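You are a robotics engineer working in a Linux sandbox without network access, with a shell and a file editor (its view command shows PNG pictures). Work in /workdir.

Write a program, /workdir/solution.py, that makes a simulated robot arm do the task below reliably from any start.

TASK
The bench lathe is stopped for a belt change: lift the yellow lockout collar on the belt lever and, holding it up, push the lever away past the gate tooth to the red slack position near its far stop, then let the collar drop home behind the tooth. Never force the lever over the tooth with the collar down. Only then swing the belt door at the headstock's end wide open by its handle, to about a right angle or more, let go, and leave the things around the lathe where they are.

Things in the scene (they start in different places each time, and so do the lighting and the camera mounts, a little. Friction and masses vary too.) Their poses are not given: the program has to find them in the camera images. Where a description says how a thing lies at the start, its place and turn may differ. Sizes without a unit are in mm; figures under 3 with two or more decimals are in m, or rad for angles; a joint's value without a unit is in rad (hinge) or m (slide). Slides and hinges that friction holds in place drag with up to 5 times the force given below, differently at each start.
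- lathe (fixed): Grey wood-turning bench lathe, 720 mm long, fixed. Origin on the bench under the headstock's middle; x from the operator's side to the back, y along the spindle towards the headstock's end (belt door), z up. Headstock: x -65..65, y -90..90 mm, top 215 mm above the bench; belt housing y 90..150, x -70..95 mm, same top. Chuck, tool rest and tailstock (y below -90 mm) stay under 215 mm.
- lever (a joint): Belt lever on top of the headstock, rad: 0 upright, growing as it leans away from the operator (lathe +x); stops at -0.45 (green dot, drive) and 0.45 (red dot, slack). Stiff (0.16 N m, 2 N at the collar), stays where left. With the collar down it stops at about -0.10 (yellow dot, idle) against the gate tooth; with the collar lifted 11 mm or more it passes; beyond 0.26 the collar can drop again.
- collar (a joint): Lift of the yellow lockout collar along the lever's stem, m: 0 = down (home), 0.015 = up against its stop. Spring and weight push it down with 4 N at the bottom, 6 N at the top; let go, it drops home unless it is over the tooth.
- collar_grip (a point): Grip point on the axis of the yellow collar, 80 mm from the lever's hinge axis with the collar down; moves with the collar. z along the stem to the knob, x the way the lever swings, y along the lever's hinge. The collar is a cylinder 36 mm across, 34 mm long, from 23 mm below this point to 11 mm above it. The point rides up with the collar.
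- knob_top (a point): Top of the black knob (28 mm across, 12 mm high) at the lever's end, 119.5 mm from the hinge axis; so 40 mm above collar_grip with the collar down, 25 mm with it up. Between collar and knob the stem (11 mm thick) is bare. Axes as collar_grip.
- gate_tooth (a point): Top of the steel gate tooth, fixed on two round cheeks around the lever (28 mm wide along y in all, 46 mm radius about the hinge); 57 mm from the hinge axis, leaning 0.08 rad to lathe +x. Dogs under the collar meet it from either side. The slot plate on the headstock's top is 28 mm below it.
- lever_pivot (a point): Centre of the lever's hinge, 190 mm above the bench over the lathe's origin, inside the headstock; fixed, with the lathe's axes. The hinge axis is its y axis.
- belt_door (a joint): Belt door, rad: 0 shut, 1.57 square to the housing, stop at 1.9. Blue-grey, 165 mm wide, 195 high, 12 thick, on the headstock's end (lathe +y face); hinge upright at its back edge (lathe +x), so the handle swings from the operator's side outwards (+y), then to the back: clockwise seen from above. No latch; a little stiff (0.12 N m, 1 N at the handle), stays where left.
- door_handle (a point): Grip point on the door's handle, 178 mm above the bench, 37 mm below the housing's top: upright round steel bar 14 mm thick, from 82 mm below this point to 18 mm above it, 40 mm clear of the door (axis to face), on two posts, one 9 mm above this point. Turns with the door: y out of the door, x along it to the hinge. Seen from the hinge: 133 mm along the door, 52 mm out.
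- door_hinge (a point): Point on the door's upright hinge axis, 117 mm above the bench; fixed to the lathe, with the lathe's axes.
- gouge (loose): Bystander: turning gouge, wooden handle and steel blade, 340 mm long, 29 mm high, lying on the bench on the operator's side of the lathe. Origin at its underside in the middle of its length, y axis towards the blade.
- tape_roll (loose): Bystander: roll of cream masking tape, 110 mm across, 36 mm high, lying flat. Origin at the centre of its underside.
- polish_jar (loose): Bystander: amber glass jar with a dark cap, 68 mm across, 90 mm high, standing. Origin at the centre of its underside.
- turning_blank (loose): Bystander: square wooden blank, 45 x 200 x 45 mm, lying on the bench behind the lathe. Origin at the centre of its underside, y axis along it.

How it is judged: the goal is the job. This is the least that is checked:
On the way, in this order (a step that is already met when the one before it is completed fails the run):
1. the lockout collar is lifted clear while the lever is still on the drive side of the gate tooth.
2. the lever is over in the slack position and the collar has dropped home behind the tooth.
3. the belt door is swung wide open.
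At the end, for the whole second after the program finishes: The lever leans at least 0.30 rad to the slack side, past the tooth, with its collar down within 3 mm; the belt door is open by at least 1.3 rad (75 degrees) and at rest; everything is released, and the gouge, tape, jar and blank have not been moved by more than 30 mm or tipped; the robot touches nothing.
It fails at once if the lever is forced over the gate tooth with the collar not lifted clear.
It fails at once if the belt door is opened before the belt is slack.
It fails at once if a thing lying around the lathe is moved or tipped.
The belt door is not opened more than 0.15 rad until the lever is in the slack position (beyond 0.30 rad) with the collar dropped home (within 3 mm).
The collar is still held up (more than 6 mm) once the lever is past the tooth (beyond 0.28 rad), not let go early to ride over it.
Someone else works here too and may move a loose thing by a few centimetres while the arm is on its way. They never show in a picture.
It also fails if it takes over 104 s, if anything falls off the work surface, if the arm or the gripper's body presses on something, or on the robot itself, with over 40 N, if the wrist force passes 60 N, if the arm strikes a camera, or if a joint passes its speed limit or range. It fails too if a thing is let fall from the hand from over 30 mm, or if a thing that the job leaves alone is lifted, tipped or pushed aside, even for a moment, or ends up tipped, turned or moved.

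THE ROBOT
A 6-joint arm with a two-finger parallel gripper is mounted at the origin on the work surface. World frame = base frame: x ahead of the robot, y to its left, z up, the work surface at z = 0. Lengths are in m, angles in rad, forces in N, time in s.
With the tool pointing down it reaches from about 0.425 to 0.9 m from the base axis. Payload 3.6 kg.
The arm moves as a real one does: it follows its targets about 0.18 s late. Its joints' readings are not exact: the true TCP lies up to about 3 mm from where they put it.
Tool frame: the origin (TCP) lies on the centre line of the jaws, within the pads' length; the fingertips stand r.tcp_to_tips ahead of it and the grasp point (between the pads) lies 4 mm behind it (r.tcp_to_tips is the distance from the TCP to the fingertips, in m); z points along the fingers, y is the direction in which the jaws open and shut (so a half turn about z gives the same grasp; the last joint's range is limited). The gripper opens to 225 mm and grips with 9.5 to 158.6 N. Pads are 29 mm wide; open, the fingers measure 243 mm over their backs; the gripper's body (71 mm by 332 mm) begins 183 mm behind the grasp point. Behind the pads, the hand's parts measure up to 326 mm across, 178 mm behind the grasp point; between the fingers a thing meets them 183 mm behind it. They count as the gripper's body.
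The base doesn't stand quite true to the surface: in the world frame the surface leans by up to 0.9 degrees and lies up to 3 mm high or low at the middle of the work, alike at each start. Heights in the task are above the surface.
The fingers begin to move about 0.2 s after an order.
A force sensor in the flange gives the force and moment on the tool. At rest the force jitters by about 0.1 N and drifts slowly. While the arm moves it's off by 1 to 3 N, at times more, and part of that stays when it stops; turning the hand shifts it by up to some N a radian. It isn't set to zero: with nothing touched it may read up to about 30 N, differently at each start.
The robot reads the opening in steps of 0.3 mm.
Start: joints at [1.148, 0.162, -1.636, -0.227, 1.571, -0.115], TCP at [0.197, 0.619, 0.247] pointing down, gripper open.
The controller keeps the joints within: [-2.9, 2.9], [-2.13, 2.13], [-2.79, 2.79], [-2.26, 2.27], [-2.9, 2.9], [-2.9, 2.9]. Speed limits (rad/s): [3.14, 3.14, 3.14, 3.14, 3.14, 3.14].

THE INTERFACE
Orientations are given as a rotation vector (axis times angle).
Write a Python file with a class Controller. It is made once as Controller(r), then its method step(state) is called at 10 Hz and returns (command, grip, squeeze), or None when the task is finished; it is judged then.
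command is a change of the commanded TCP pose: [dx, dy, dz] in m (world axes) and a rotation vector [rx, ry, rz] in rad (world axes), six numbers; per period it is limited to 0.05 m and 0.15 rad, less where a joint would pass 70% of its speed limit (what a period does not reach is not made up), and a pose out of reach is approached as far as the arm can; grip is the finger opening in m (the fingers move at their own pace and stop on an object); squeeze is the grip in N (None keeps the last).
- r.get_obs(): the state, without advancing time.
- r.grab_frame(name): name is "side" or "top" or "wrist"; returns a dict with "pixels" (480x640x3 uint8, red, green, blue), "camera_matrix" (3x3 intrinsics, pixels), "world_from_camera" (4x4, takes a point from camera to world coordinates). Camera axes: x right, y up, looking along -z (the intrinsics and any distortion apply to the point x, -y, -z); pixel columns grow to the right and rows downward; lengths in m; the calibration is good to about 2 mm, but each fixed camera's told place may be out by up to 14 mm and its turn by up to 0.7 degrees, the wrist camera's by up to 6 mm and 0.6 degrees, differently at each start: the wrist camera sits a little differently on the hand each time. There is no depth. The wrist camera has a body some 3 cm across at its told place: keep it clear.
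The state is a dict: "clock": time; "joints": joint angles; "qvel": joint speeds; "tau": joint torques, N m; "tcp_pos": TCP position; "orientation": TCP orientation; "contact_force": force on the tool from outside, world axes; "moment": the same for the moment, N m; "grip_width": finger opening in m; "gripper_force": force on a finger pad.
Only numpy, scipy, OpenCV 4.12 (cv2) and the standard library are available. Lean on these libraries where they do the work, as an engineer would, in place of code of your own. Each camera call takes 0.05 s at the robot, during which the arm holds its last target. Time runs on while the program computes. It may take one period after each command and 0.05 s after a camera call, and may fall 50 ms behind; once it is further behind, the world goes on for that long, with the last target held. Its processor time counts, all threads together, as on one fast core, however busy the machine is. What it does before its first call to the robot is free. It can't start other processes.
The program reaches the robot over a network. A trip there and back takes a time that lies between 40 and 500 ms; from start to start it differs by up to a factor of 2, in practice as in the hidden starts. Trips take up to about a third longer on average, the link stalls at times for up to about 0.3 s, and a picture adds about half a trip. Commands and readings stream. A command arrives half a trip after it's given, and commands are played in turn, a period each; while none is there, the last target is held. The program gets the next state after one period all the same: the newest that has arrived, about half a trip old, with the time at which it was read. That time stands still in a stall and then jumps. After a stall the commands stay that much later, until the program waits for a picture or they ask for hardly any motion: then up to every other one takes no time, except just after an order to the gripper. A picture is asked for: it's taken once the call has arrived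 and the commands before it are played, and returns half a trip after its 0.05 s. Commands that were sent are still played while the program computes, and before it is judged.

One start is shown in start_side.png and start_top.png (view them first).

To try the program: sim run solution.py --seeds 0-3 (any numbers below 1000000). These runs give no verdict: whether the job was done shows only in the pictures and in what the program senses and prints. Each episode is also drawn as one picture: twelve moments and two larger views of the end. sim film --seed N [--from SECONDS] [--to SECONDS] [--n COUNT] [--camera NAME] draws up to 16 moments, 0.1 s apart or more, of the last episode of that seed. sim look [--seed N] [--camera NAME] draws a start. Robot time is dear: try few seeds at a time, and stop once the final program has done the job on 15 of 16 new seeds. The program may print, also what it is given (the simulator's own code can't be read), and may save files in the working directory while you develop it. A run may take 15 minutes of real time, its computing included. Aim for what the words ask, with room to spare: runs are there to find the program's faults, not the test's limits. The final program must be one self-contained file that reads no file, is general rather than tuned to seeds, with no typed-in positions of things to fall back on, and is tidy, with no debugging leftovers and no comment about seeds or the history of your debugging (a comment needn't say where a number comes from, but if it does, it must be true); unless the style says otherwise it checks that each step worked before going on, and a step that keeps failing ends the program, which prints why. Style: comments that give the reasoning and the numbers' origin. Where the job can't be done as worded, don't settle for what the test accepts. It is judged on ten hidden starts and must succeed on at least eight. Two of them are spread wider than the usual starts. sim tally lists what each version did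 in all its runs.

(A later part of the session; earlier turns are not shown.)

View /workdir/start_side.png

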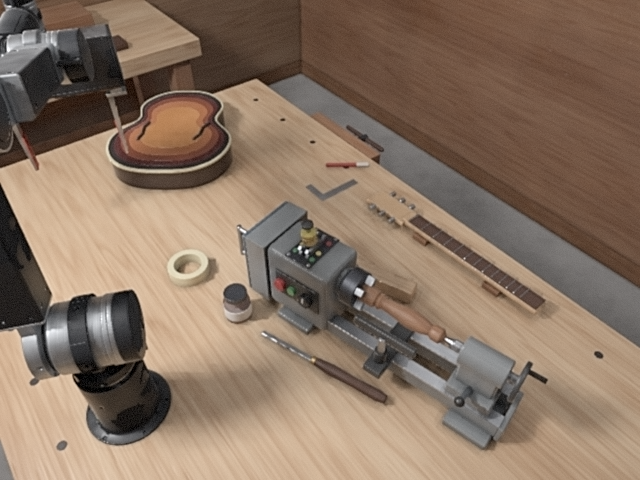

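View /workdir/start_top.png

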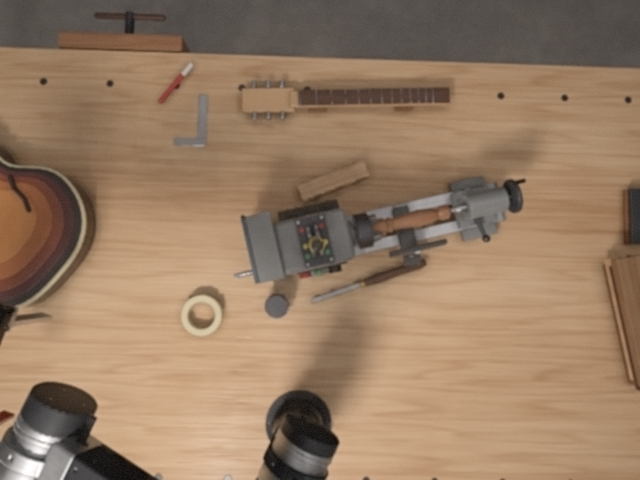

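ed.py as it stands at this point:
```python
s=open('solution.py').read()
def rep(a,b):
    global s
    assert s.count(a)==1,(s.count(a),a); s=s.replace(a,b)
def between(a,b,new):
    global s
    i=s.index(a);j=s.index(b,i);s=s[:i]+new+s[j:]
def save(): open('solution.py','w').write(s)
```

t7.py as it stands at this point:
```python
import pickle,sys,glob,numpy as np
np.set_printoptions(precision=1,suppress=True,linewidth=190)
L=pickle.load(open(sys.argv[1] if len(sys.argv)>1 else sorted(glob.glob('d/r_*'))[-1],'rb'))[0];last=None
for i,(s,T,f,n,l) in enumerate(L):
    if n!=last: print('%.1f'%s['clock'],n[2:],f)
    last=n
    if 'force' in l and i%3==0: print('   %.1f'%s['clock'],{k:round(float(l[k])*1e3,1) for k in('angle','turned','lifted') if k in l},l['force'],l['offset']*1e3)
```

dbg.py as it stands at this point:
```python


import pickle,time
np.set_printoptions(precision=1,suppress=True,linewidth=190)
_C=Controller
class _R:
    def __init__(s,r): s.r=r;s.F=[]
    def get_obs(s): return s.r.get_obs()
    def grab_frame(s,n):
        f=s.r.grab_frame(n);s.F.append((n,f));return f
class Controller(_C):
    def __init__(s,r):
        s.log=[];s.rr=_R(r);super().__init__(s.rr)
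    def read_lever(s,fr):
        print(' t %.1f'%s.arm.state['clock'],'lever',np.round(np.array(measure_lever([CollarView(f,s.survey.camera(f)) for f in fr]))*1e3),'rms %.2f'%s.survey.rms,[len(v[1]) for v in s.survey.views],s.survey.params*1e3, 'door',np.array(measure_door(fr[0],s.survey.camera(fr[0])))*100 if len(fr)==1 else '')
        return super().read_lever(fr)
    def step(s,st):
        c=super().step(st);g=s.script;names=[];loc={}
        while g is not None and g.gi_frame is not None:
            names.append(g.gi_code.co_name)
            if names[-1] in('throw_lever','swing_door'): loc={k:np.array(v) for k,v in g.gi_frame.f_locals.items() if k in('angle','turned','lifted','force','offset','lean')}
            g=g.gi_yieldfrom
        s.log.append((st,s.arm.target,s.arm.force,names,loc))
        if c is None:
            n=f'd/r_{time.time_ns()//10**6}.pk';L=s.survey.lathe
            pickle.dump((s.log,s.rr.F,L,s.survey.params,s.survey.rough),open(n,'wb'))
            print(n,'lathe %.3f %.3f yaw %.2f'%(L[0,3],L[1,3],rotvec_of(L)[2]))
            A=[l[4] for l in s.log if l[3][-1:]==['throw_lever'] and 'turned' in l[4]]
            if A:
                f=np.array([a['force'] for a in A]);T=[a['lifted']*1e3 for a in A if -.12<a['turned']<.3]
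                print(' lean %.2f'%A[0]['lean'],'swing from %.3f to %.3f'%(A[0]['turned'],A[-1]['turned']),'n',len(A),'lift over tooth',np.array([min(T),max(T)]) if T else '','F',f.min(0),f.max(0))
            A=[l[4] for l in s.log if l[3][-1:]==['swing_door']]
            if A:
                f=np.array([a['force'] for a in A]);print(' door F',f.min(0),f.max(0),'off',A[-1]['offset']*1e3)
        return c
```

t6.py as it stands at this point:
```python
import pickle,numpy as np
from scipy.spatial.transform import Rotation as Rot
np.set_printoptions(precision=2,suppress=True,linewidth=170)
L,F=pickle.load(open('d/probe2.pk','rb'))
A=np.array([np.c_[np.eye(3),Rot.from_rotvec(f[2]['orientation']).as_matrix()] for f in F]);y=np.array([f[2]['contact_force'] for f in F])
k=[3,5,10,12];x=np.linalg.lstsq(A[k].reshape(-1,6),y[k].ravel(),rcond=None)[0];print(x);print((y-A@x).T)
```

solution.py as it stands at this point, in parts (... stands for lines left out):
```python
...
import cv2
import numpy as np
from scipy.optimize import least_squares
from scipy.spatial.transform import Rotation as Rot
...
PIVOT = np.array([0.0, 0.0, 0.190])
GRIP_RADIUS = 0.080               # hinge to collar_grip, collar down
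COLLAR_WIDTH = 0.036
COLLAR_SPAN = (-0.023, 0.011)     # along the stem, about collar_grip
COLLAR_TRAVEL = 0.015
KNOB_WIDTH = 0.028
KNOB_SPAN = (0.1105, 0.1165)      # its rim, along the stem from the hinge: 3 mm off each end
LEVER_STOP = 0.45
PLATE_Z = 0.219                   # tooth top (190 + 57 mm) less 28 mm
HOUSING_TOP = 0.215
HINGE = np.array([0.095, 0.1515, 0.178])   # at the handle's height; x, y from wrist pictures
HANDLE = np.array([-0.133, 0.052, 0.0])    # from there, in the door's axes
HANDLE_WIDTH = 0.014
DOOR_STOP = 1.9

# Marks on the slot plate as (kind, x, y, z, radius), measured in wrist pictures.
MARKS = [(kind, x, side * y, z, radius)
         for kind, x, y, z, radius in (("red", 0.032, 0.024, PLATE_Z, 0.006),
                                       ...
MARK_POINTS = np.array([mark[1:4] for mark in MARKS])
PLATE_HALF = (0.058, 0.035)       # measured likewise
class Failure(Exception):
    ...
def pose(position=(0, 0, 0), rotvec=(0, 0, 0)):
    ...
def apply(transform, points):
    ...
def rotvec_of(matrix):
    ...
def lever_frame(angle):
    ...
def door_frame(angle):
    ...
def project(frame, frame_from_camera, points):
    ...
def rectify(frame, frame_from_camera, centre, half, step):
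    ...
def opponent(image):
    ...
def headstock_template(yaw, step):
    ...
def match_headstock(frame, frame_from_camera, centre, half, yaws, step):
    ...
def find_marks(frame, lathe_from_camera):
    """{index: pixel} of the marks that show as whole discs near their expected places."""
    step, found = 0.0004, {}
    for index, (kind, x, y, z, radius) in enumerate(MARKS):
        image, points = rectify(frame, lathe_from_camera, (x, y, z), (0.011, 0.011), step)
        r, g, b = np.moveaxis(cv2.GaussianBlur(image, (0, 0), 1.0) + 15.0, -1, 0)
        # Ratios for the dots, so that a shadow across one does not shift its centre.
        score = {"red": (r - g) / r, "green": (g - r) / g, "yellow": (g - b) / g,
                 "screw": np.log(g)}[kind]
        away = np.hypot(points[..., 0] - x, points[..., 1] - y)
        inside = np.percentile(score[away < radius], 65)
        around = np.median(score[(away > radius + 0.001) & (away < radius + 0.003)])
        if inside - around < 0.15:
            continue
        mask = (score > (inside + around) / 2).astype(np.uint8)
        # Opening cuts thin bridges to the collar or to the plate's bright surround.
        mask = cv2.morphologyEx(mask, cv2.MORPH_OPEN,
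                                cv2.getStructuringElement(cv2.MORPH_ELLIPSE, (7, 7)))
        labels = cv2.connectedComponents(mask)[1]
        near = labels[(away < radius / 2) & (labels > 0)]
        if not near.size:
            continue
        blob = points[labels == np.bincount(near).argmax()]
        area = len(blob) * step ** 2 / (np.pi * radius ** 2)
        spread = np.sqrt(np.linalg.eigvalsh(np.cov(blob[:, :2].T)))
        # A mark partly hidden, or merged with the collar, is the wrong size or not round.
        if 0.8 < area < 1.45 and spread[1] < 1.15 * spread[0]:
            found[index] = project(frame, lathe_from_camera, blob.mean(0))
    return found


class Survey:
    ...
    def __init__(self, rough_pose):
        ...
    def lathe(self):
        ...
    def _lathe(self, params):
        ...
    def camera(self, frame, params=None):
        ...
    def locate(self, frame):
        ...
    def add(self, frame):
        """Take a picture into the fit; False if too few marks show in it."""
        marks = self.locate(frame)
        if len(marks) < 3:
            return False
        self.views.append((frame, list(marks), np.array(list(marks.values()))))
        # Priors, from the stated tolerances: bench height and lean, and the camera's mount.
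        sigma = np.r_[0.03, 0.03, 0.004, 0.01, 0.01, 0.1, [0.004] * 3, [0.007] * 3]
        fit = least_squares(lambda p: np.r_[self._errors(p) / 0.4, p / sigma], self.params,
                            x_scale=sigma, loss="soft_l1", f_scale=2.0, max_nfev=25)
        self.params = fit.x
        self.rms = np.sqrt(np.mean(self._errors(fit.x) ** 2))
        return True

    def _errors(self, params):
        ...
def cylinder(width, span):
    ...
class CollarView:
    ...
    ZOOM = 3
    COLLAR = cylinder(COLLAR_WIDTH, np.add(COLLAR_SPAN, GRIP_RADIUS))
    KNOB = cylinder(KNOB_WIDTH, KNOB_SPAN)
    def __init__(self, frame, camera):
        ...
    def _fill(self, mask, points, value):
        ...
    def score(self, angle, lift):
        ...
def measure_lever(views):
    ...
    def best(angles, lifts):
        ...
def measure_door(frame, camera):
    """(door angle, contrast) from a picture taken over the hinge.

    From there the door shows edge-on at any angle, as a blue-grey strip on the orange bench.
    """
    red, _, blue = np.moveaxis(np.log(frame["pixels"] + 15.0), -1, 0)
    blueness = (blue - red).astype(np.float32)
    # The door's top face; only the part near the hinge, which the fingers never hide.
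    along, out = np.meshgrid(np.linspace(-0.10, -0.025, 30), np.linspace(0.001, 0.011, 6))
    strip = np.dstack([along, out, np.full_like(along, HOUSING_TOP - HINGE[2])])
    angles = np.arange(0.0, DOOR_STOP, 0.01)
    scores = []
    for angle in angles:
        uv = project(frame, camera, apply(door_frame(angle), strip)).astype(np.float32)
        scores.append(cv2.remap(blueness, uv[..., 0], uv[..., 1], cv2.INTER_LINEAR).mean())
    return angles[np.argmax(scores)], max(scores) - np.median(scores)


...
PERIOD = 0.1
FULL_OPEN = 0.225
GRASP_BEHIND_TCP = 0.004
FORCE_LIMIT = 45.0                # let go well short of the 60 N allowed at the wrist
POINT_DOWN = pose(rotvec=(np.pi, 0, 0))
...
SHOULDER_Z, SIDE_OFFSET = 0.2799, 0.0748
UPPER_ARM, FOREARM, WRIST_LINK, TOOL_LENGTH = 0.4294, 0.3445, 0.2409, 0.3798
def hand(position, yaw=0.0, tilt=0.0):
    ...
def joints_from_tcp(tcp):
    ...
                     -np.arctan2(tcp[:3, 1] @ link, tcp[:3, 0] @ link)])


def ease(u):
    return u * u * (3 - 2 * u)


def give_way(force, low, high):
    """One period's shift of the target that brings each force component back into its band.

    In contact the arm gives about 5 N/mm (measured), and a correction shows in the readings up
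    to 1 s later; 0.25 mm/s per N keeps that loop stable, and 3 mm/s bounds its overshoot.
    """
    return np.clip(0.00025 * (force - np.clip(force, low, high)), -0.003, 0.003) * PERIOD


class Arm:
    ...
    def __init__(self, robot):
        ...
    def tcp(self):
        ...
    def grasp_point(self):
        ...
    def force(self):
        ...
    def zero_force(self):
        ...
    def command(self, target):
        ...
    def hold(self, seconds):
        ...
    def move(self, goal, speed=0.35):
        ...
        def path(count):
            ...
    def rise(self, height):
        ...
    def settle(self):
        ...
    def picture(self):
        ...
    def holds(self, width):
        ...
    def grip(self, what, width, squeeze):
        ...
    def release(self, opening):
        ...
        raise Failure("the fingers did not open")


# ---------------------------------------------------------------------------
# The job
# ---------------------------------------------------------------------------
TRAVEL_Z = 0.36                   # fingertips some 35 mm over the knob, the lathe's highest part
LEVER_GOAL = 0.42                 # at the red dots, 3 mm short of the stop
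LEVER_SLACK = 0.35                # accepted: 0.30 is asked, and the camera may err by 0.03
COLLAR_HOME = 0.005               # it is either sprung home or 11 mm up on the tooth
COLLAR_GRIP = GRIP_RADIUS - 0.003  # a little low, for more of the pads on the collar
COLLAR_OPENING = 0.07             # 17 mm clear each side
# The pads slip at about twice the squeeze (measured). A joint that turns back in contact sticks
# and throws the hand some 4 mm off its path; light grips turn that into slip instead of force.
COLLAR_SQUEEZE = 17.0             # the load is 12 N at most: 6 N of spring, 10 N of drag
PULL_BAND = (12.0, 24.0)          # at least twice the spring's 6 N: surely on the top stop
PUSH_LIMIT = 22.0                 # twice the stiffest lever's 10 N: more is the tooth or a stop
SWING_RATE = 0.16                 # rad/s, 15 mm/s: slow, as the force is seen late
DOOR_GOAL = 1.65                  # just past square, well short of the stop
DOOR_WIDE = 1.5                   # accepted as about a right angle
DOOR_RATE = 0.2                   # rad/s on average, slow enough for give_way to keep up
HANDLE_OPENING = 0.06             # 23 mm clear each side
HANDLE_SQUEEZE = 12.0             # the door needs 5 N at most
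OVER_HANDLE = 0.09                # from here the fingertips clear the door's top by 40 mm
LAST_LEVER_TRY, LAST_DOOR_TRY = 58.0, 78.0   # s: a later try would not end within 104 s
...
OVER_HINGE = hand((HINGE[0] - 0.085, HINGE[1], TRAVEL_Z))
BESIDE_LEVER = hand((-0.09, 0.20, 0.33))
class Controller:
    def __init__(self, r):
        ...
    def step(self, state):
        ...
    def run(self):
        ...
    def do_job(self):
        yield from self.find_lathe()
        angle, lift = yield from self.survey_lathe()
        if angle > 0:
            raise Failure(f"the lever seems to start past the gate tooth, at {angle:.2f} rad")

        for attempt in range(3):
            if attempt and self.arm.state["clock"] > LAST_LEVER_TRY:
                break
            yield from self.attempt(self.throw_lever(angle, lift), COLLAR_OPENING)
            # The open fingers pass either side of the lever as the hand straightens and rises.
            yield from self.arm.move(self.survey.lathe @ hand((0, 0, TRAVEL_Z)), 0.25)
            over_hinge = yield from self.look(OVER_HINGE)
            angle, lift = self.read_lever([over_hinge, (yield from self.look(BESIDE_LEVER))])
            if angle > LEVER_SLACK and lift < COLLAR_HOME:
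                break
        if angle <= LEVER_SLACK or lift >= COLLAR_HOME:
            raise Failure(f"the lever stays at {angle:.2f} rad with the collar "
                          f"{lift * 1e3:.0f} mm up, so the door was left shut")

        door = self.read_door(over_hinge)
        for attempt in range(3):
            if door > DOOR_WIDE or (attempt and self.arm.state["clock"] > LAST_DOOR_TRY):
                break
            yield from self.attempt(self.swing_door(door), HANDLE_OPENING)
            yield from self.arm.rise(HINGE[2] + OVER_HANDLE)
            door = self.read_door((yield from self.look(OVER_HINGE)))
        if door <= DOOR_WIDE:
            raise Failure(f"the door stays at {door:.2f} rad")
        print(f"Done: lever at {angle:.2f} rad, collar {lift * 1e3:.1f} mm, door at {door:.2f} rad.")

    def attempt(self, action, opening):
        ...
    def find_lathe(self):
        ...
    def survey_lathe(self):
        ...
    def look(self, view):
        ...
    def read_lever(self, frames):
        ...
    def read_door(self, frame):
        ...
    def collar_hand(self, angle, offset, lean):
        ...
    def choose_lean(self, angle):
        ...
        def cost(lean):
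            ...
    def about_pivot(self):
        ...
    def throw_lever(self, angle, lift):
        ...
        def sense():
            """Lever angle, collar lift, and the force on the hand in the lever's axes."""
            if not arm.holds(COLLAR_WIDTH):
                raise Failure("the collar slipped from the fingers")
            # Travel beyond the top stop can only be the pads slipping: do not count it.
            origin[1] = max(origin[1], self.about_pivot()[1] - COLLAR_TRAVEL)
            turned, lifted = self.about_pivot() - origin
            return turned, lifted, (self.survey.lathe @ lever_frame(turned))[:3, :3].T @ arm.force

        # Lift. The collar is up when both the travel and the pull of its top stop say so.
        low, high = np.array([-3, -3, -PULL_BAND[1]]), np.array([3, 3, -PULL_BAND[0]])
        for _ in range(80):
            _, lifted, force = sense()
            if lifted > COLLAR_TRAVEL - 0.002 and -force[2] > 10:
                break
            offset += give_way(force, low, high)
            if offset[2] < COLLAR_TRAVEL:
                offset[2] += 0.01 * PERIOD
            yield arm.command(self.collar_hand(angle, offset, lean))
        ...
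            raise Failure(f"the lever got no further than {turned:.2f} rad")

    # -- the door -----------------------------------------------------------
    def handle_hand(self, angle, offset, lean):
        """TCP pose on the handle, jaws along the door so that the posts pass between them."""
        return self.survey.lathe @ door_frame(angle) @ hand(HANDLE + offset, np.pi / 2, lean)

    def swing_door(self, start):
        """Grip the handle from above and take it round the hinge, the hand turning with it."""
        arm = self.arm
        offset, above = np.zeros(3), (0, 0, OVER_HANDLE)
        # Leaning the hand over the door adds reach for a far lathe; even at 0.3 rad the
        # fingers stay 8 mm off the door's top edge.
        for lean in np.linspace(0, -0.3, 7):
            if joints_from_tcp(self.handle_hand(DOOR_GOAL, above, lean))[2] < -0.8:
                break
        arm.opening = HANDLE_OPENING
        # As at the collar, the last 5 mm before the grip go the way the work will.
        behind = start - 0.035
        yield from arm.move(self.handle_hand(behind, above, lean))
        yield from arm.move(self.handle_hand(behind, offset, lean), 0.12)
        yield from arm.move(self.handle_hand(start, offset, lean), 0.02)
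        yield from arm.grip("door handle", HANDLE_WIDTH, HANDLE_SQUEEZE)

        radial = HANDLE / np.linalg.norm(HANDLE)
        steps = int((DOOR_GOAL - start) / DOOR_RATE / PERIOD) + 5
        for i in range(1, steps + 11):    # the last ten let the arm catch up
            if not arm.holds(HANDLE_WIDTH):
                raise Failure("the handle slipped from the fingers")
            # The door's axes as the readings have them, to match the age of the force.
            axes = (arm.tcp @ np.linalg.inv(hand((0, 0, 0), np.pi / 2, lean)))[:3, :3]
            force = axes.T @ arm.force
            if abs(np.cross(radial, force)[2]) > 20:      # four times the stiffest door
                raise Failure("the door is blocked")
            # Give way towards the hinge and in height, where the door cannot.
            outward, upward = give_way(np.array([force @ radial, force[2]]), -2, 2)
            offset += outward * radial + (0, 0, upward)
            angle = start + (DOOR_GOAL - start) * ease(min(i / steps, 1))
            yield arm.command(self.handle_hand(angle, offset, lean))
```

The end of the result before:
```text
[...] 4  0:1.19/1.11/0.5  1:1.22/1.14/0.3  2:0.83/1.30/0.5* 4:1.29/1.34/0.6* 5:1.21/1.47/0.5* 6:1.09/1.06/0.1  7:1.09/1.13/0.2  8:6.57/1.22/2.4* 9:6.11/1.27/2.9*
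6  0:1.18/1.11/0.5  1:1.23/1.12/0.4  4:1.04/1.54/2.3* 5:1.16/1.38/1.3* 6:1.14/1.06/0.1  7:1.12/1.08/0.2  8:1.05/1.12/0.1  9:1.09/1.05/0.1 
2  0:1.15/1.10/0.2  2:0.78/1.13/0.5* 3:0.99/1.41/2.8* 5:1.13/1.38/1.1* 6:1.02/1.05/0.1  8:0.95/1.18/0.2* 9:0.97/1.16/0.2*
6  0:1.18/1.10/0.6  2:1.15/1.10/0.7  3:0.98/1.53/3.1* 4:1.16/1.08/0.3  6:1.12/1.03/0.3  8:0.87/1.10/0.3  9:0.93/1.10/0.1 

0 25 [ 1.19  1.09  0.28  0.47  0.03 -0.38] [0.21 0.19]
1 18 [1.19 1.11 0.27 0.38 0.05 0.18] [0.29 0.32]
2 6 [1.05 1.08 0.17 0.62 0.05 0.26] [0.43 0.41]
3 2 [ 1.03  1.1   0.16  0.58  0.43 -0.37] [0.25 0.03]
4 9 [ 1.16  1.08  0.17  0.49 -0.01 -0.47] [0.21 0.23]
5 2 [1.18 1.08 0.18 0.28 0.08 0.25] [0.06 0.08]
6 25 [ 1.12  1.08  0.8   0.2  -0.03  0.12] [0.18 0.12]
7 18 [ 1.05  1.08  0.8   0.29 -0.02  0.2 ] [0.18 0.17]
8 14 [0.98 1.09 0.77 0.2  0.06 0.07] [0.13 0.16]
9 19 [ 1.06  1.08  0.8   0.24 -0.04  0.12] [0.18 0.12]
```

```bash
cd /workdir; cat > t14.py <<'E'
import glob,sys,pickle
base=open('solution.py').read()
for k,thr,rd,bl in((0,.15,1.15,1),(0,.15,1.22,2),(100,.06,1.15,2),(100,.06,1.22,2),(300,.03,1.22,2)):
  src=base.replace('(r - g) / r, "green": (g - r) / g, "yellow": (g - b) / g',f'(r - g) / (r+{k}), "green": (g - r) / (g+{k}), "yellow": (g - b) / (g+{k})').replace("inside - around < 0.15",f"inside - around < {thr}").replace("1.15 * spread",f"{rd} * spread").replace("cv2.GaussianBlur(image, (0, 0), 1.0) + 15.0",f"cv2.GaussianBlur(image, (0, 0), {bl}) + 15.0")
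  G={};exec(src,G);np=G['np'];print(k,thr,rd,bl)
  for fn in sorted(glob.glob('d/r_*'))[-5:]:
    L,F,lathe,par,rough=pickle.load(open(fn,'rb'));S=G['Survey'](rough);F=[f for n,f in F if n=='wrist']
    for f in F[:5]:S.add(f)
    p=S.params.copy()
    for f in F[5:7]:S.add(f)
    print('  ',[len(v[1]) for v in S.views],'%.2f'%S.rms,(p[:6]*1e3).round(1),(S.params[:6]*1e3).round(1))
E
python3 t14.py
```

```text
0 0.15 1.15 1
   [4, 5, 6, 4, 6, 5, 6] 0.24 [-0.1  7.8 -1.8  5.1  6.4 35.1] [-0.   7.7 -1.6  5.4  8.9 27.5]
   [6, 6, 5, 7, 8] 0.23 [10.4 -4.6 -2.6  3.   8.  51.7] [10.4 -4.6 -2.6  3.   8.  51.7]
   [7, 3, 5, 4, 6, 6, 6] 0.25 [-10.   -3.1  -0.5   4.3   6.3  -6.3] [-10.   -3.1  -0.5   7.7   5.2 -12.4]
   [7, 5, 5, 4, 8, 4, 5] 0.22 [-1.7  9.4 -3.6  6.1  2.2  8.2] [-1.6  9.4 -3.5  9.1  3.4 -2.8]
   [4, 5, 5, 4, 6, 3, 6] 0.26 [ 2.7 -0.8 -3.4  3.2  5.8 17.3] [ 2.7 -0.8 -3.1  5.5 10.2  9.7]
0 0.15 1.22 2
   [5, 5, 6, 4, 6, 4, 6] 0.23 [-0.1  7.7 -1.9  4.9  5.7 34.9] [-0.1  7.6 -1.6  4.4  8.6 27.5]
   [6, 6, 5, 6, 8] 0.22 [10.4 -4.6 -2.5  3.8  9.1 53. ] [10.4 -4.6 -2.5  3.8  9.1 53. ]
   [6, 5, 5, 5, 6, 5, 6] 0.21 [-10.   -2.9  -0.9   4.8   2.2  -7.8] [ -9.9  -3.   -0.8   7.    4.6 -13. ]
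   [7, 7, 6, 6, 8, 4, 6] 0.25 [-1.7  9.6 -3.3  5.9  3.4  8.5] [-1.7  9.6 -3.3  8.6  3.6 -3. ]
   [6, 6, 5, 4, 6, 3, 6] 0.23 [ 2.7 -0.8 -3.3  3.5  7.1 18.3] [ 2.7 -0.9 -3.   6.3 10.4 10.5]
100 0.06 1.15 2
   [6, 7, 8, 5, 8, 5, 6] 0.23 [-0.2  7.8 -1.8  4.8  3.  35.5] [-0.2  7.8 -1.6  1.2  6.9 28.8]
   [8, 8, 5, 7, 7] 0.20 [10.4 -4.6 -2.5  2.8  8.7 51.3] [10.4 -4.6 -2.5  2.8  8.7 51.3]
   [5, 5, 8, 6, 6, 6, 6] 0.18 [-10.   -2.9  -0.5   7.5   3.6  -6.5] [-10.   -2.9  -0.5   6.1   5.2 -12.2]
   [7, 8, 5, 6, 8, 5, 5] 0.20 [-1.7  9.5 -3.2  7.7  3.8  8.8] [-1.7  9.5 -3.2  7.2  4.6 -2.5]
   [6, 5, 7, 6, 6, 5, 6] 0.18 [ 2.6 -0.9 -3.3  3.7  5.2 17.8] [ 2.6 -0.9 -3.2  2.   8.2 11.3]
100 0.06 1.22 2
   [8, 7, 8, 8, 8, 5, 6] 0.24 [-0.2  7.8 -1.6  7.6  5.9 32.7] [-0.1  7.7 -1.5  3.8  8.8 28. ]
   [8, 8, 5, 7, 8] 0.21 [10.4 -4.6 -2.6  2.8  8.4 51. ] [10.4 -4.6 -2.6  2.8  8.4 51. ]
   [7, 6, 7, 6, 6, 6, 6] 0.18 [-10.   -2.9  -0.5   7.3   5.   -6.4] [ -9.9  -2.9  -0.5   6.    6.4 -12.3]
   [8, 8, 6, 6, 8, 6, 6] 0.19 [-1.7  9.5 -3.3  7.6  3.5  8.3] [-1.7  9.5 -3.3  8.   4.3 -2.7]
   [7, 7, 7, 6, 7, 5, 6] 0.18 [ 2.5 -0.9 -3.2  5.   5.9 18.1] [ 2.5 -0.9 -3.1  3.8  8.8 10.9]
300 0.03 1.22 2
   [8, 7, 8, 8, 9, 6, 6] 0.26 [-0.2  7.7 -1.4  6.7  5.6 33.6] [-0.2  7.7 -1.4  3.3  8.6 29.1]
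   [8, 8, 6, 7, 8] 0.20 [10.3 -4.6 -2.5  3.   8.  51. ] [10.3 -4.6 -2.5  3.   8.  51. ]
   [7, 6, 7, 7, 7, 6, 6] 0.20 [-9.9 -2.9 -0.7  7.2  3.6 -4.7] [ -9.9  -2.9  -0.6   5.1   5.2 -11.7]
   [8, 8, 6, 6, 8, 6, 6] 0.19 [-1.7  9.5 -3.2  7.3  3.2  8.2] [-1.6  9.5 -3.2  7.1  4.5 -2.5]
   [7, 7, 7, 8, 8, 5, 6] 0.22 [ 2.5 -0.9 -3.1  4.7  6.5 16.4] [ 2.5 -0.8 -3.1  2.8  8.6 11.2]
```

```bash
cd /workdir; python3 - <<'E'
from ed import *
between("        r, g, b = np.moveaxis(cv2.GaussianBlur(image, (0, 0), 1.0) + 15.0","        away =",'''        r, g, b = np.moveaxis(cv2.GaussianBlur(image, (0, 0), 2.0) + 15.0, -1, 0)
        # Ratios for the dots, so that a shadow across one hardly shifts its centre; the 100
        # keeps colour that bleeds onto the dark plate from counting as much as the dot.
        score = {"red": (r - g) / (r + 100), "green": (g - r) / (g + 100),
                 "yellow": (g - b) / (g + 100), "screw": np.log(g)}[kind]
''')
rep("inside - around < 0.15","inside - around < 0.06");rep("1.15 * spread","1.22 * spread")
rep("LEVER_GOAL = 0.42                 # at the red dots, 3 mm short of the stop","LEVER_GOAL = 0.41                 # at the red dots, 4 mm short of the stop")
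save()
E
sed -i "s/            if A:\n                f=np.array(\[a\['force'\] for a in A\]);T/XX/; s/'offset','lean')}/'offset','lean','origin')}/; s/'F',f.min(0),f.max(0))\$/'F',f.min(0),f.max(0),'slip %.1f'%((A[-1]['origin'][1]-A[0]['origin'][1])*1e3))/" dbg.py
cat solution.py dbg.py > dev.py; sim run dev.py --seeds 3,4,6,7
```

```text
seed 3: ran (57.55 s, 1.86 s of it while the program computed)
  peaks (forces smoothed over 0.04 s; joint_speed as a share of its limit): {'wrist_N': 34.07, 'joint_speed': 0.44}
  printed:
     t 19.4 lever [-168.   -2.  706.] rms 0.20 [8, 8, 6, 6, 8] [-1.7  9.5 -3.2  7.2  3.7  8.4  0.5 -0.5 -1.5  4.4 -3.8 -2.3] door 
     t 36.6 lever [435.  -1. 859.] rms 0.20 [8, 8, 6, 6, 8, 6, 6] [ -1.6   9.5  -3.2   7.7   4.5  -2.8   1.5  -0.2  -1.7   3.3  -1.3 -13.3] door 
    Done: lever at 0.43 rad, collar 0.0 mm, door at 1.62 rad.
    d/r_1799224198834.pk lathe 0.616 -0.143 yaw 0.12
     lean -0.15 swing from -0.169 to 0.389 n 52 lift over tooth [14.9 15. ] F [ -8.3  -9.4 -31.4] [  6.6   6.  -10.5] slip 1.0
     door F [-16.8 -12.3 -21.5] [23.6  4.7 22.7] off [ 2.6 -1.  -0.5]
seed 4: ran (57.18 s, 1.8 s of it while the program computed)
  peaks (forces smoothed over 0.04 s; joint_speed as a share of its limit): {'wrist_N': 30.98, 'joint_speed': 0.43}
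  printed:
     t 19.0 lever [-178.    0.  572.] rms 0.21 [8, 8, 6, 7, 8] [10.4 -4.6 -2.5  3.2  9.5 51.9  0.7 -2.   4.5  1.6 -1.3 -4.1] door 
     t 35.7 lever [453.  -2. 830.] rms 0.20 [8, 8, 6, 7, 8, 5, 6] [ 10.4  -4.6  -2.5   2.7   8.3  37.5   1.8  -2.6   4.6   2.9   1.2 -17.7] door 
    Done: lever at 0.45 rad, collar 0.0 mm, door at 1.63 rad.
    d/r_1799224201113.pk lathe 0.566 -0.133 yaw -0.08
     lean -0.05 swing from -0.179 to 0.383 n 48 lift over tooth [14.9 15. ] F [ -8.6  -9.4 -30.5] [  6.1   2.7 -10.8] slip 1.6
     door F [ -9.1  -7.7 -15.2] [14.7  3.4 10.7] off [ 1.6 -0.6 -0.5]
seed 6: ran (57.17 s, 1.71 s of it while the program computed)
  peaks (forces smoothed over 0.04 s; joint_speed as a share of its limit): {'wrist_N': 30.33, 'joint_speed': 0.44}
  printed:
     t 18.7 lever [-435.   -0.  667.] rms 0.23 [8, 7, 8, 8, 8] [ 1.8  2.4 -3.6  4.2  6.7 15.  -1.   0.4 -3.1  5.  -2.3 -3.2] door 
     t 36.3 lever [448.  -2. 866.] rms 0.21 [8, 7, 8, 8, 8, 5, 6] [  1.8   2.4  -3.5   4.5   7.5   2.8   0.    0.5  -3.4   4.4   0.1 -14.9] door 
    Done: lever at 0.45 rad, collar 0.0 mm, door at 1.62 rad.
    d/r_1799224200046.pk lathe 0.581 -0.197 yaw -0.12
     lean -0.05 swing from -0.437 to 0.368 n 63 lift over tooth [14.8 15. ] F [ -7.3  -6.  -30.6] [  4.9   2.9 -11.1] slip 0.8
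     door F [-11.   -9.9 -15.8] [13.9  0.4 13.7] off [ 2.5 -1.  -0.7]
seed 7: ran (55.91 s, 1.78 s of it while the program computed)
  peaks (forces smoothed over 0.04 s; joint_speed as a share of its limit): {'wrist_N': 30.13, 'joint_speed': 0.44}
  printed:
     t 17.1 lever [-413.   -3.  784.] rms 0.25 [7, 7, 8, 8, 9] [ 0.   2.9 -0.6  5.6  4.2 21.8  2.5 -0.1 -0.9  6.2  1.4 -2.3] door 
     t 34.9 lever [448.  -2. 873.] rms 0.23 [7, 7, 8, 8, 9, 6, 6] [  0.    2.9  -0.6   4.1   4.8   5.9   3.3  -0.3  -0.9   6.3   3.3 -18.1] door 
    Done: lever at 0.45 rad, collar 0.0 mm, door at 1.64 rad.
    d/r_1799224200245.pk lathe 0.496 -0.038 yaw -0.23
     lean 0.20 swing from -0.416 to 0.378 n 62 lift over tooth [14.9 15. ] F [ -7.5  -4.9 -30.6] [ 5.1  3.5 -7. ] slip 1.6
     door F [-10.1  -9.4  -8.6] [14.1  1.1  7. ] off [ 2.2 -0.9 -1.9]
seed 3 drawn, picture: /workdir/pics/film_14_3.png
seed 4 drawn, picture: /workdir/pics/film_14_4.png
seed 6 drawn, picture: /workdir/pics/film_14_6.png
seed 7 drawn, picture: /workdir/pics/film_14_7.png
4 run
```

```bash
cd /workdir; python3 t7.py d/r_1799224198834.pk | sed -n '/swing_door.\]/,$p' | head -40; cat > t15.py <<'E'
from solution import *
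import pickle,glob
np.set_printoptions(precision=1,suppress=True,linewidth=190)
for fn in sorted(glob.glob('d/r_*')):
    L,F,lathe,par,rough=pickle.load(open(fn,'rb'));A=[l for l in L if l[3][-1:]==['swing_door']]
    if not A:continue
    P=np.array([apply(np.linalg.inv(lathe)@pose(l[0]['tcp_pos'],l[0]['orientation']),(0,0,-.004)) for l in A])-HINGE
    r=np.hypot(*P[:,:2].T);u=P[:,:2]/r[:,None];f=np.array([l[4]['force']@HANDLE/np.linalg.norm(HANDLE) for l in A])
    x=np.linalg.lstsq(np.c_[u,np.ones(len(r)),f],r,rcond=None)[0];print(fn,x*1e3,(r[::10]*1e3))
E
python3 t15.py
```

View /workdir/pics/film_14_3.png

```text
42.2 ['attempt', 'swing_door'] [-15.3   1.9   6.4]
   42.5 {'angle': 5.8} [-14.1   3.3   5.6] [-0.8  0.3  0.3]
   42.7 {'angle': 22.5} [-14.    3.5   5.6] [-1.7  0.7  0.6]
   43.1 {'angle': 49.3} [ 6.3 -4.6 -5.7] [-1.9  0.7  0.5]
   43.4 {'angle': 85.5} [ 23.6 -12.3 -21.5] [-1.   0.4 -0.3]
   43.6 {'angle': 130.2} [ 20.3 -10.1 -17. ] [-0.2  0.1 -1.2]
   43.9 {'angle': 182.7} [-2.3 -2.8  7.7] [ 0.2 -0.1 -1.2]
   44.2 {'angle': 242.0} [-16.5   4.1  22.7] [-0.6  0.2 -0.3]
   44.6 {'angle': 307.4} [-13.3   3.   16.4] [-1.4  0.5  0.6]
   44.9 {'angle': 378.1} [ 3.  -3.1 -3.3] [-1.5  0.6  0.9]
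   45.1 {'angle': 453.3} [  9.1  -5.4 -15.1] [-1.1  0.4  0.2]
   45.4 {'angle': 532.1} [  9.3  -5.3 -15.1] [-0.4  0.2 -0.7]
   45.8 {'angle': 613.8} [ 2.3 -3.4 -3.9] [-0.2  0.1 -1.1]
   46.0 {'angle': 697.4} [-4.2 -0.   4.2] [-0.3  0.1 -1.1]
   46.4 {'angle': 782.3} [-5.  -0.5  4.9] [-0.5  0.2 -0.8]
   46.6 {'angle': 867.7} [-0.9 -3.2  2.3] [-0.5  0.2 -0.8]
   47.0 {'angle': 952.6} [ 4.1 -4.4 -0.9] [-0.4  0.1 -0.8]
   47.2 {'angle': 1036.2} [ 6.1 -4.8 -0. ] [-0.1  0.  -0.8]
   47.6 {'angle': 1117.9} [ 6.9 -5.3 -1.6] [ 0.3 -0.1 -0.8]
   47.8 {'angle': 1196.7} [ 5.3 -4.7  0.4] [ 0.7 -0.3 -0.8]
   48.1 {'angle': 1271.9} [ 3.3 -4.5  0.1] [ 0.9 -0.4 -0.8]
   48.5 {'angle': 1342.6} [ 2.7 -3.   1.9] [ 1.1 -0.4 -0.8]
   48.8 {'angle': 1408.0} [ 7.4 -5.3  2.5] [ 1.4 -0.6 -0.8]
   49.0 {'angle': 1467.3} [11.4 -6.6  2.1] [ 2.1 -0.8 -0.7]
   49.4 {'angle': 1519.8} [13.  -7.8  3.6] [ 2.9 -1.1 -0.6]
   49.6 {'angle': 1564.5} [ 9.3 -5.4  3.4] [ 3.6 -1.4 -0.5]
   49.9 {'angle': 1600.7} [ 4.5 -3.2  1. ] [ 4.  -1.6 -0.5]
   50.2 {'angle': 1627.5} [ 0.8 -2.5  1.4] [ 4.1 -1.6 -0.5]
   50.5 {'angle': 1644.2} [-7.8  0.6 -0.1] [ 3.8 -1.5 -0.5]
   50.9 {'angle': 1650.0} [-8.2  0.8 -0.6] [ 3.4 -1.3 -0.5]
   51.1 {'angle': 1650.0} [-6.4  0.2  0.3] [ 3.1 -1.2 -0.5]
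   51.4 {'angle': 1650.0} [-5.6 -0.   0.1] [ 2.8 -1.1 -0.5]
   51.8 {'angle': 1650.0} [-5.2 -0.1  0.7] [ 2.6 -1.  -0.5]
51.9 ['attempt', 'release'] [-0.1  6.3  1.3]
52.9 ['rise', 'move'] [-0.4  0.5 -0. ]
53.6 ['look', 'move'] [ 0.2  0.7 -1.2]
54.8 ['look', 'picture', 'hold'] [0.8 0.  1.2]
55.5 [] [0. 0. 0.]
d/r_1799223901989.pk [  0.   -1.5 143.5  -0. ] [142.9 142.9 142.6 142.5 142.3 142.1 142.1 142.1 142.1 142.2]
d/r_1799224027249.pk [ -0.1  -1.6 143.5  -0. ] [143.  143.  142.8 142.5 142.2 142.1 142.1 141.9 142.  142. ]
d/r_1799224074570.pk [ -0.   -1.6 143.5  -0. ] [142.8 142.9 142.7 142.5 142.2 141.9 141.9 141.9 141.9 142. ]
d/r_1799224083536.pk [ -0.1  -1.8 143.7  -0. ] [143.2 143.1 142.9 142.6 142.3 142.1 142.  141.8 141.9 142. ]
d/r_1799224198834.pk [ -0.3  -1.4 143.4  -0. ] [143.  143.3 143.  142.9 142.5 142.2 142.1 142.2 142.1 142. ]
d/r_1799224200046.pk [  0.1  -1.6 143.5  -0. ] [142.8 142.6 142.6 142.3 142.1 141.9 141.9 142.  141.9 142. ]
d/r_1799224200245.pk [  0.   -1.9 143.5  -0. ] [142.8 142.7 142.6 142.2 142.  141.8 141.7 141.6 141.7 141.7]
d/r_1799224201113.pk [  0.2  -1.5 143.5  -0. ] [142.8 142.7 142.6 142.4 142.2 142.  142.1 142.  142.  142.1]
```

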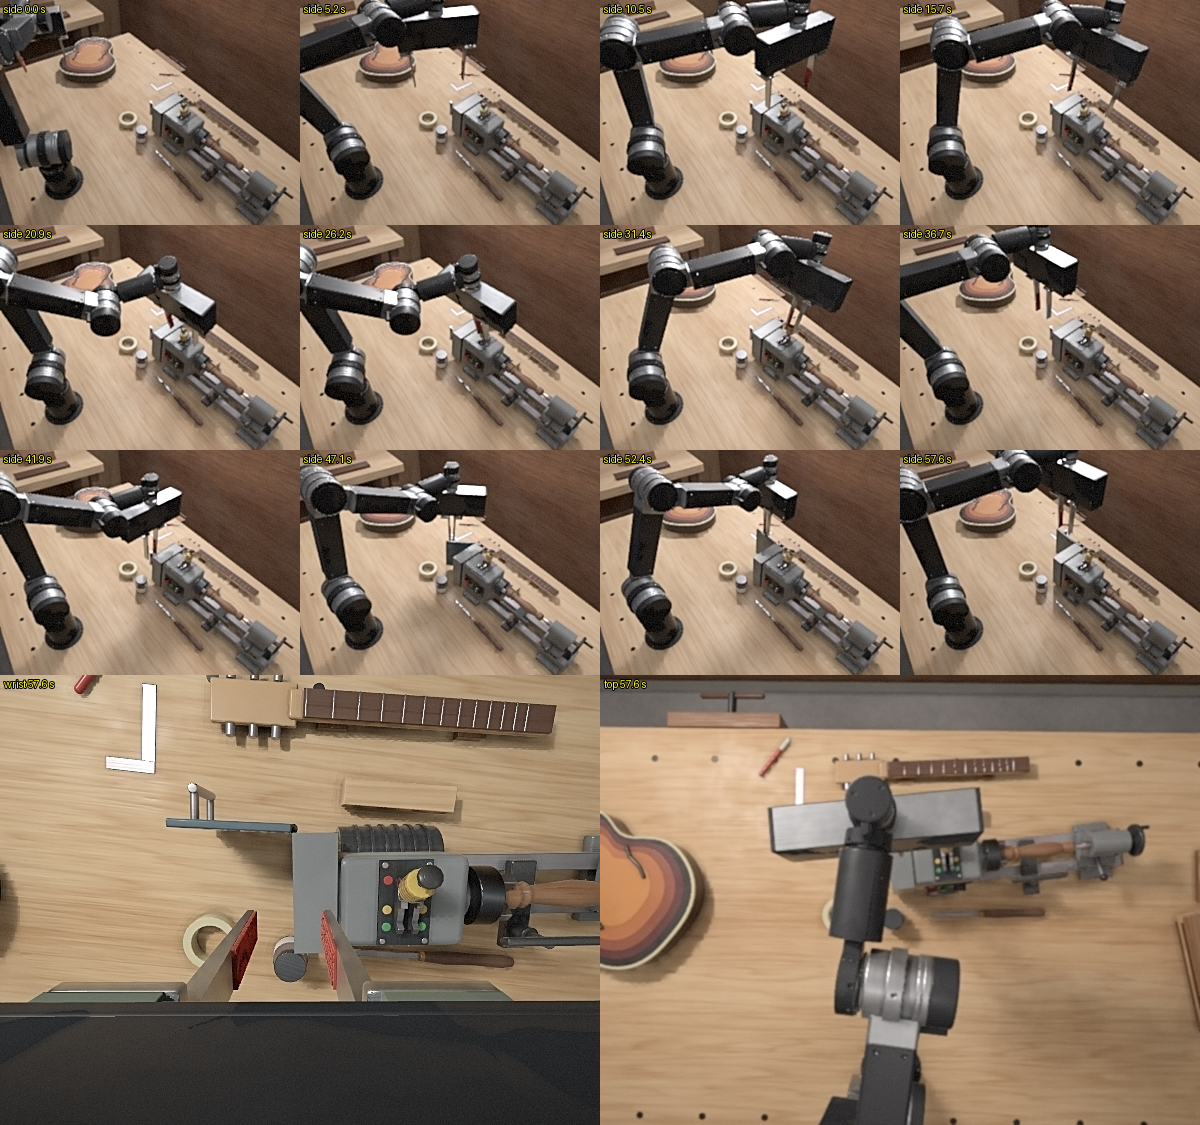

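```bash
cd /workdir; python3 - <<'E'
from ed import *
rep("HINGE = np.array([0.095, 0.1515, 0.178])   # at the handle's height; x, y from wrist pictures","# The door's hinge, at the handle's height: the housing's corner, as logged door arcs confirm.\nHINGE = np.array([0.095, 0.150, 0.178])")
rep("HANDLE = np.array([-0.133, 0.052, 0.0])    # from there","HANDLE = np.array([-0.133, 0.052, 0.0])   # from there")
between("def give_way","\n\nclass Arm",'''def give_way(force, low, high, gain=0.0001):
    """One period's shift of the target that brings each force component back into its band.

    In contact the arm gives 5 to 20 N/mm (measured), and a correction shows in the readings up
    to 1 s later, so the gain (m/s per N) is low and the rate is capped at 2 mm/s.
    """
    return np.clip(gain * (force - np.clip(force, low, high)), -0.002, 0.002) * PERIOD
''')
rep("force[2]]), -2, 2)","force[2]]), -3, 3)")
import ed
ed.s=ed.s.replace("give_way(force, low, high)","give_way(force, low, high, gain)")
rep('''-PULL_BAND[0]])
''','''-PULL_BAND[0]])
        gain = np.array([0.0001, 0.0001, 0.00025])    # quicker along the stem, where it can slip
''')
rep('''        # Priors, from the stated tolerances: bench height and lean, and the camera's mount.
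''','''        # Priors, from the stated tolerances: bench height and lean, and the camera's mount,
        # whose turn also takes up the wrist joints' errors.
''')
rep("[0.007] * 3","[0.012] * 3")
rep("np.linspace(0.001, 0.011, 6)","np.linspace(0.002, 0.012, 6)")
save()
E
for s in $(seq 100 139); do sim look --seed $s --camera top; done | sed 's/picture: //' > looks.txt
python3 - <<'E'
from solution import *
import pickle
f=dict(pickle.load(open('d/probe2.pk','rb'))[1][0][1]);I=[]
for fn in open('looks.txt').read().split():
    f['pixels']=cv2.imread(fn)[...,::-1].copy()
    T,s=match_headstock(f,f['world_from_camera'],(.6,0,PLATE_Z),(.36,.55),np.arange(-.9,.91,.06),.002)
    print('%.2f %.2f %.2f s%.2f'%(T[0,3],T[1,3],rotvec_of(T)[2],s),end=' | ')
    I.append(rectify(f,np.linalg.inv(T)@f['world_from_camera'],(0,.1,PLATE_Z),(.25,.25),.0025)[0][::-1,::-1,::-1])
cv2.imwrite('m.png',np.vstack([np.hstack(I[i:i+8]) for i in range(0,40,8)]))
E
```

View /workdir/m.png

```text
0.63 -0.05 0.18 s0.67 | 0.62 -0.06 0.36 s0.64 | 0.51 -0.21 -0.36 s0.50 | 0.52 -0.19 -0.18 s0.68 | 0.53 -0.07 0.24 s0.63 | 0.53 -0.14 0.12 s0.68 | 0.55 -0.09 -0.12 s0.69 | 0.57 -0.05 0.54 s0.57 | 0.53 -0.08 0.24 s0.57 | 0.50 -0.17 -0.12 s0.67 | 0.51 -0.10 0.12 s0.64 | 0.62 -0.06 0.12 s0.65 | 0.49 -0.22 -0.30 s0.68 | 0.49 -0.29 -0.12 s0.70 | 0.50 -0.21 -0.00 s0.67 | 0.56 -0.21 0.30 s0.62 | 0.47 -0.24 -0.24 s0.69 | 0.49 -0.21 -0.48 s0.54 | 0.59 -0.12 -0.12 s0.68 | 0.50 0.01 0.42 s0.65 | 0.55 -0.13 0.06 s0.72 | 0.53 -0.14 0.24 s0.68 | 0.53 -0.08 -0.12 s0.70 | 0.49 -0.31 -0.30 s0.70 | 0.55 -0.15 -0.24 s0.60 | 0.53 -0.24 -0.00 s0.70 | 0.50 -0.08 0.06 s0.54 | 0.59 -0.13 0.54 s0.48 | 0.51 -0.22 -0.12 s0.67 | 0.53 -0.21 -0.12 s0.68 | 0.43 -0.18 -0.18 s0.62 | 0.62 -0.14 0.24 s0.65 | 0.60 -0.13 0.18 s0.67 | 0.63 -0.09 0.12 s0.66 | 0.57 -0.09 0.18 s0.65 | 0.58 -0.22 0.06 s0.71 | 0.56 -0.24 0.12 s0.61 | 0.51 -0.09 -0.24 s0.60 | 0.52 -0.17 -0.00 s0.68 | 0.50 -0.03 0.30 s0.58 | 
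[ WARN:0@38.467] global loadsave.cpp:1063 imwrite_ Unsupported depth image for selected encoder is fallbacked to CV_8U.
```

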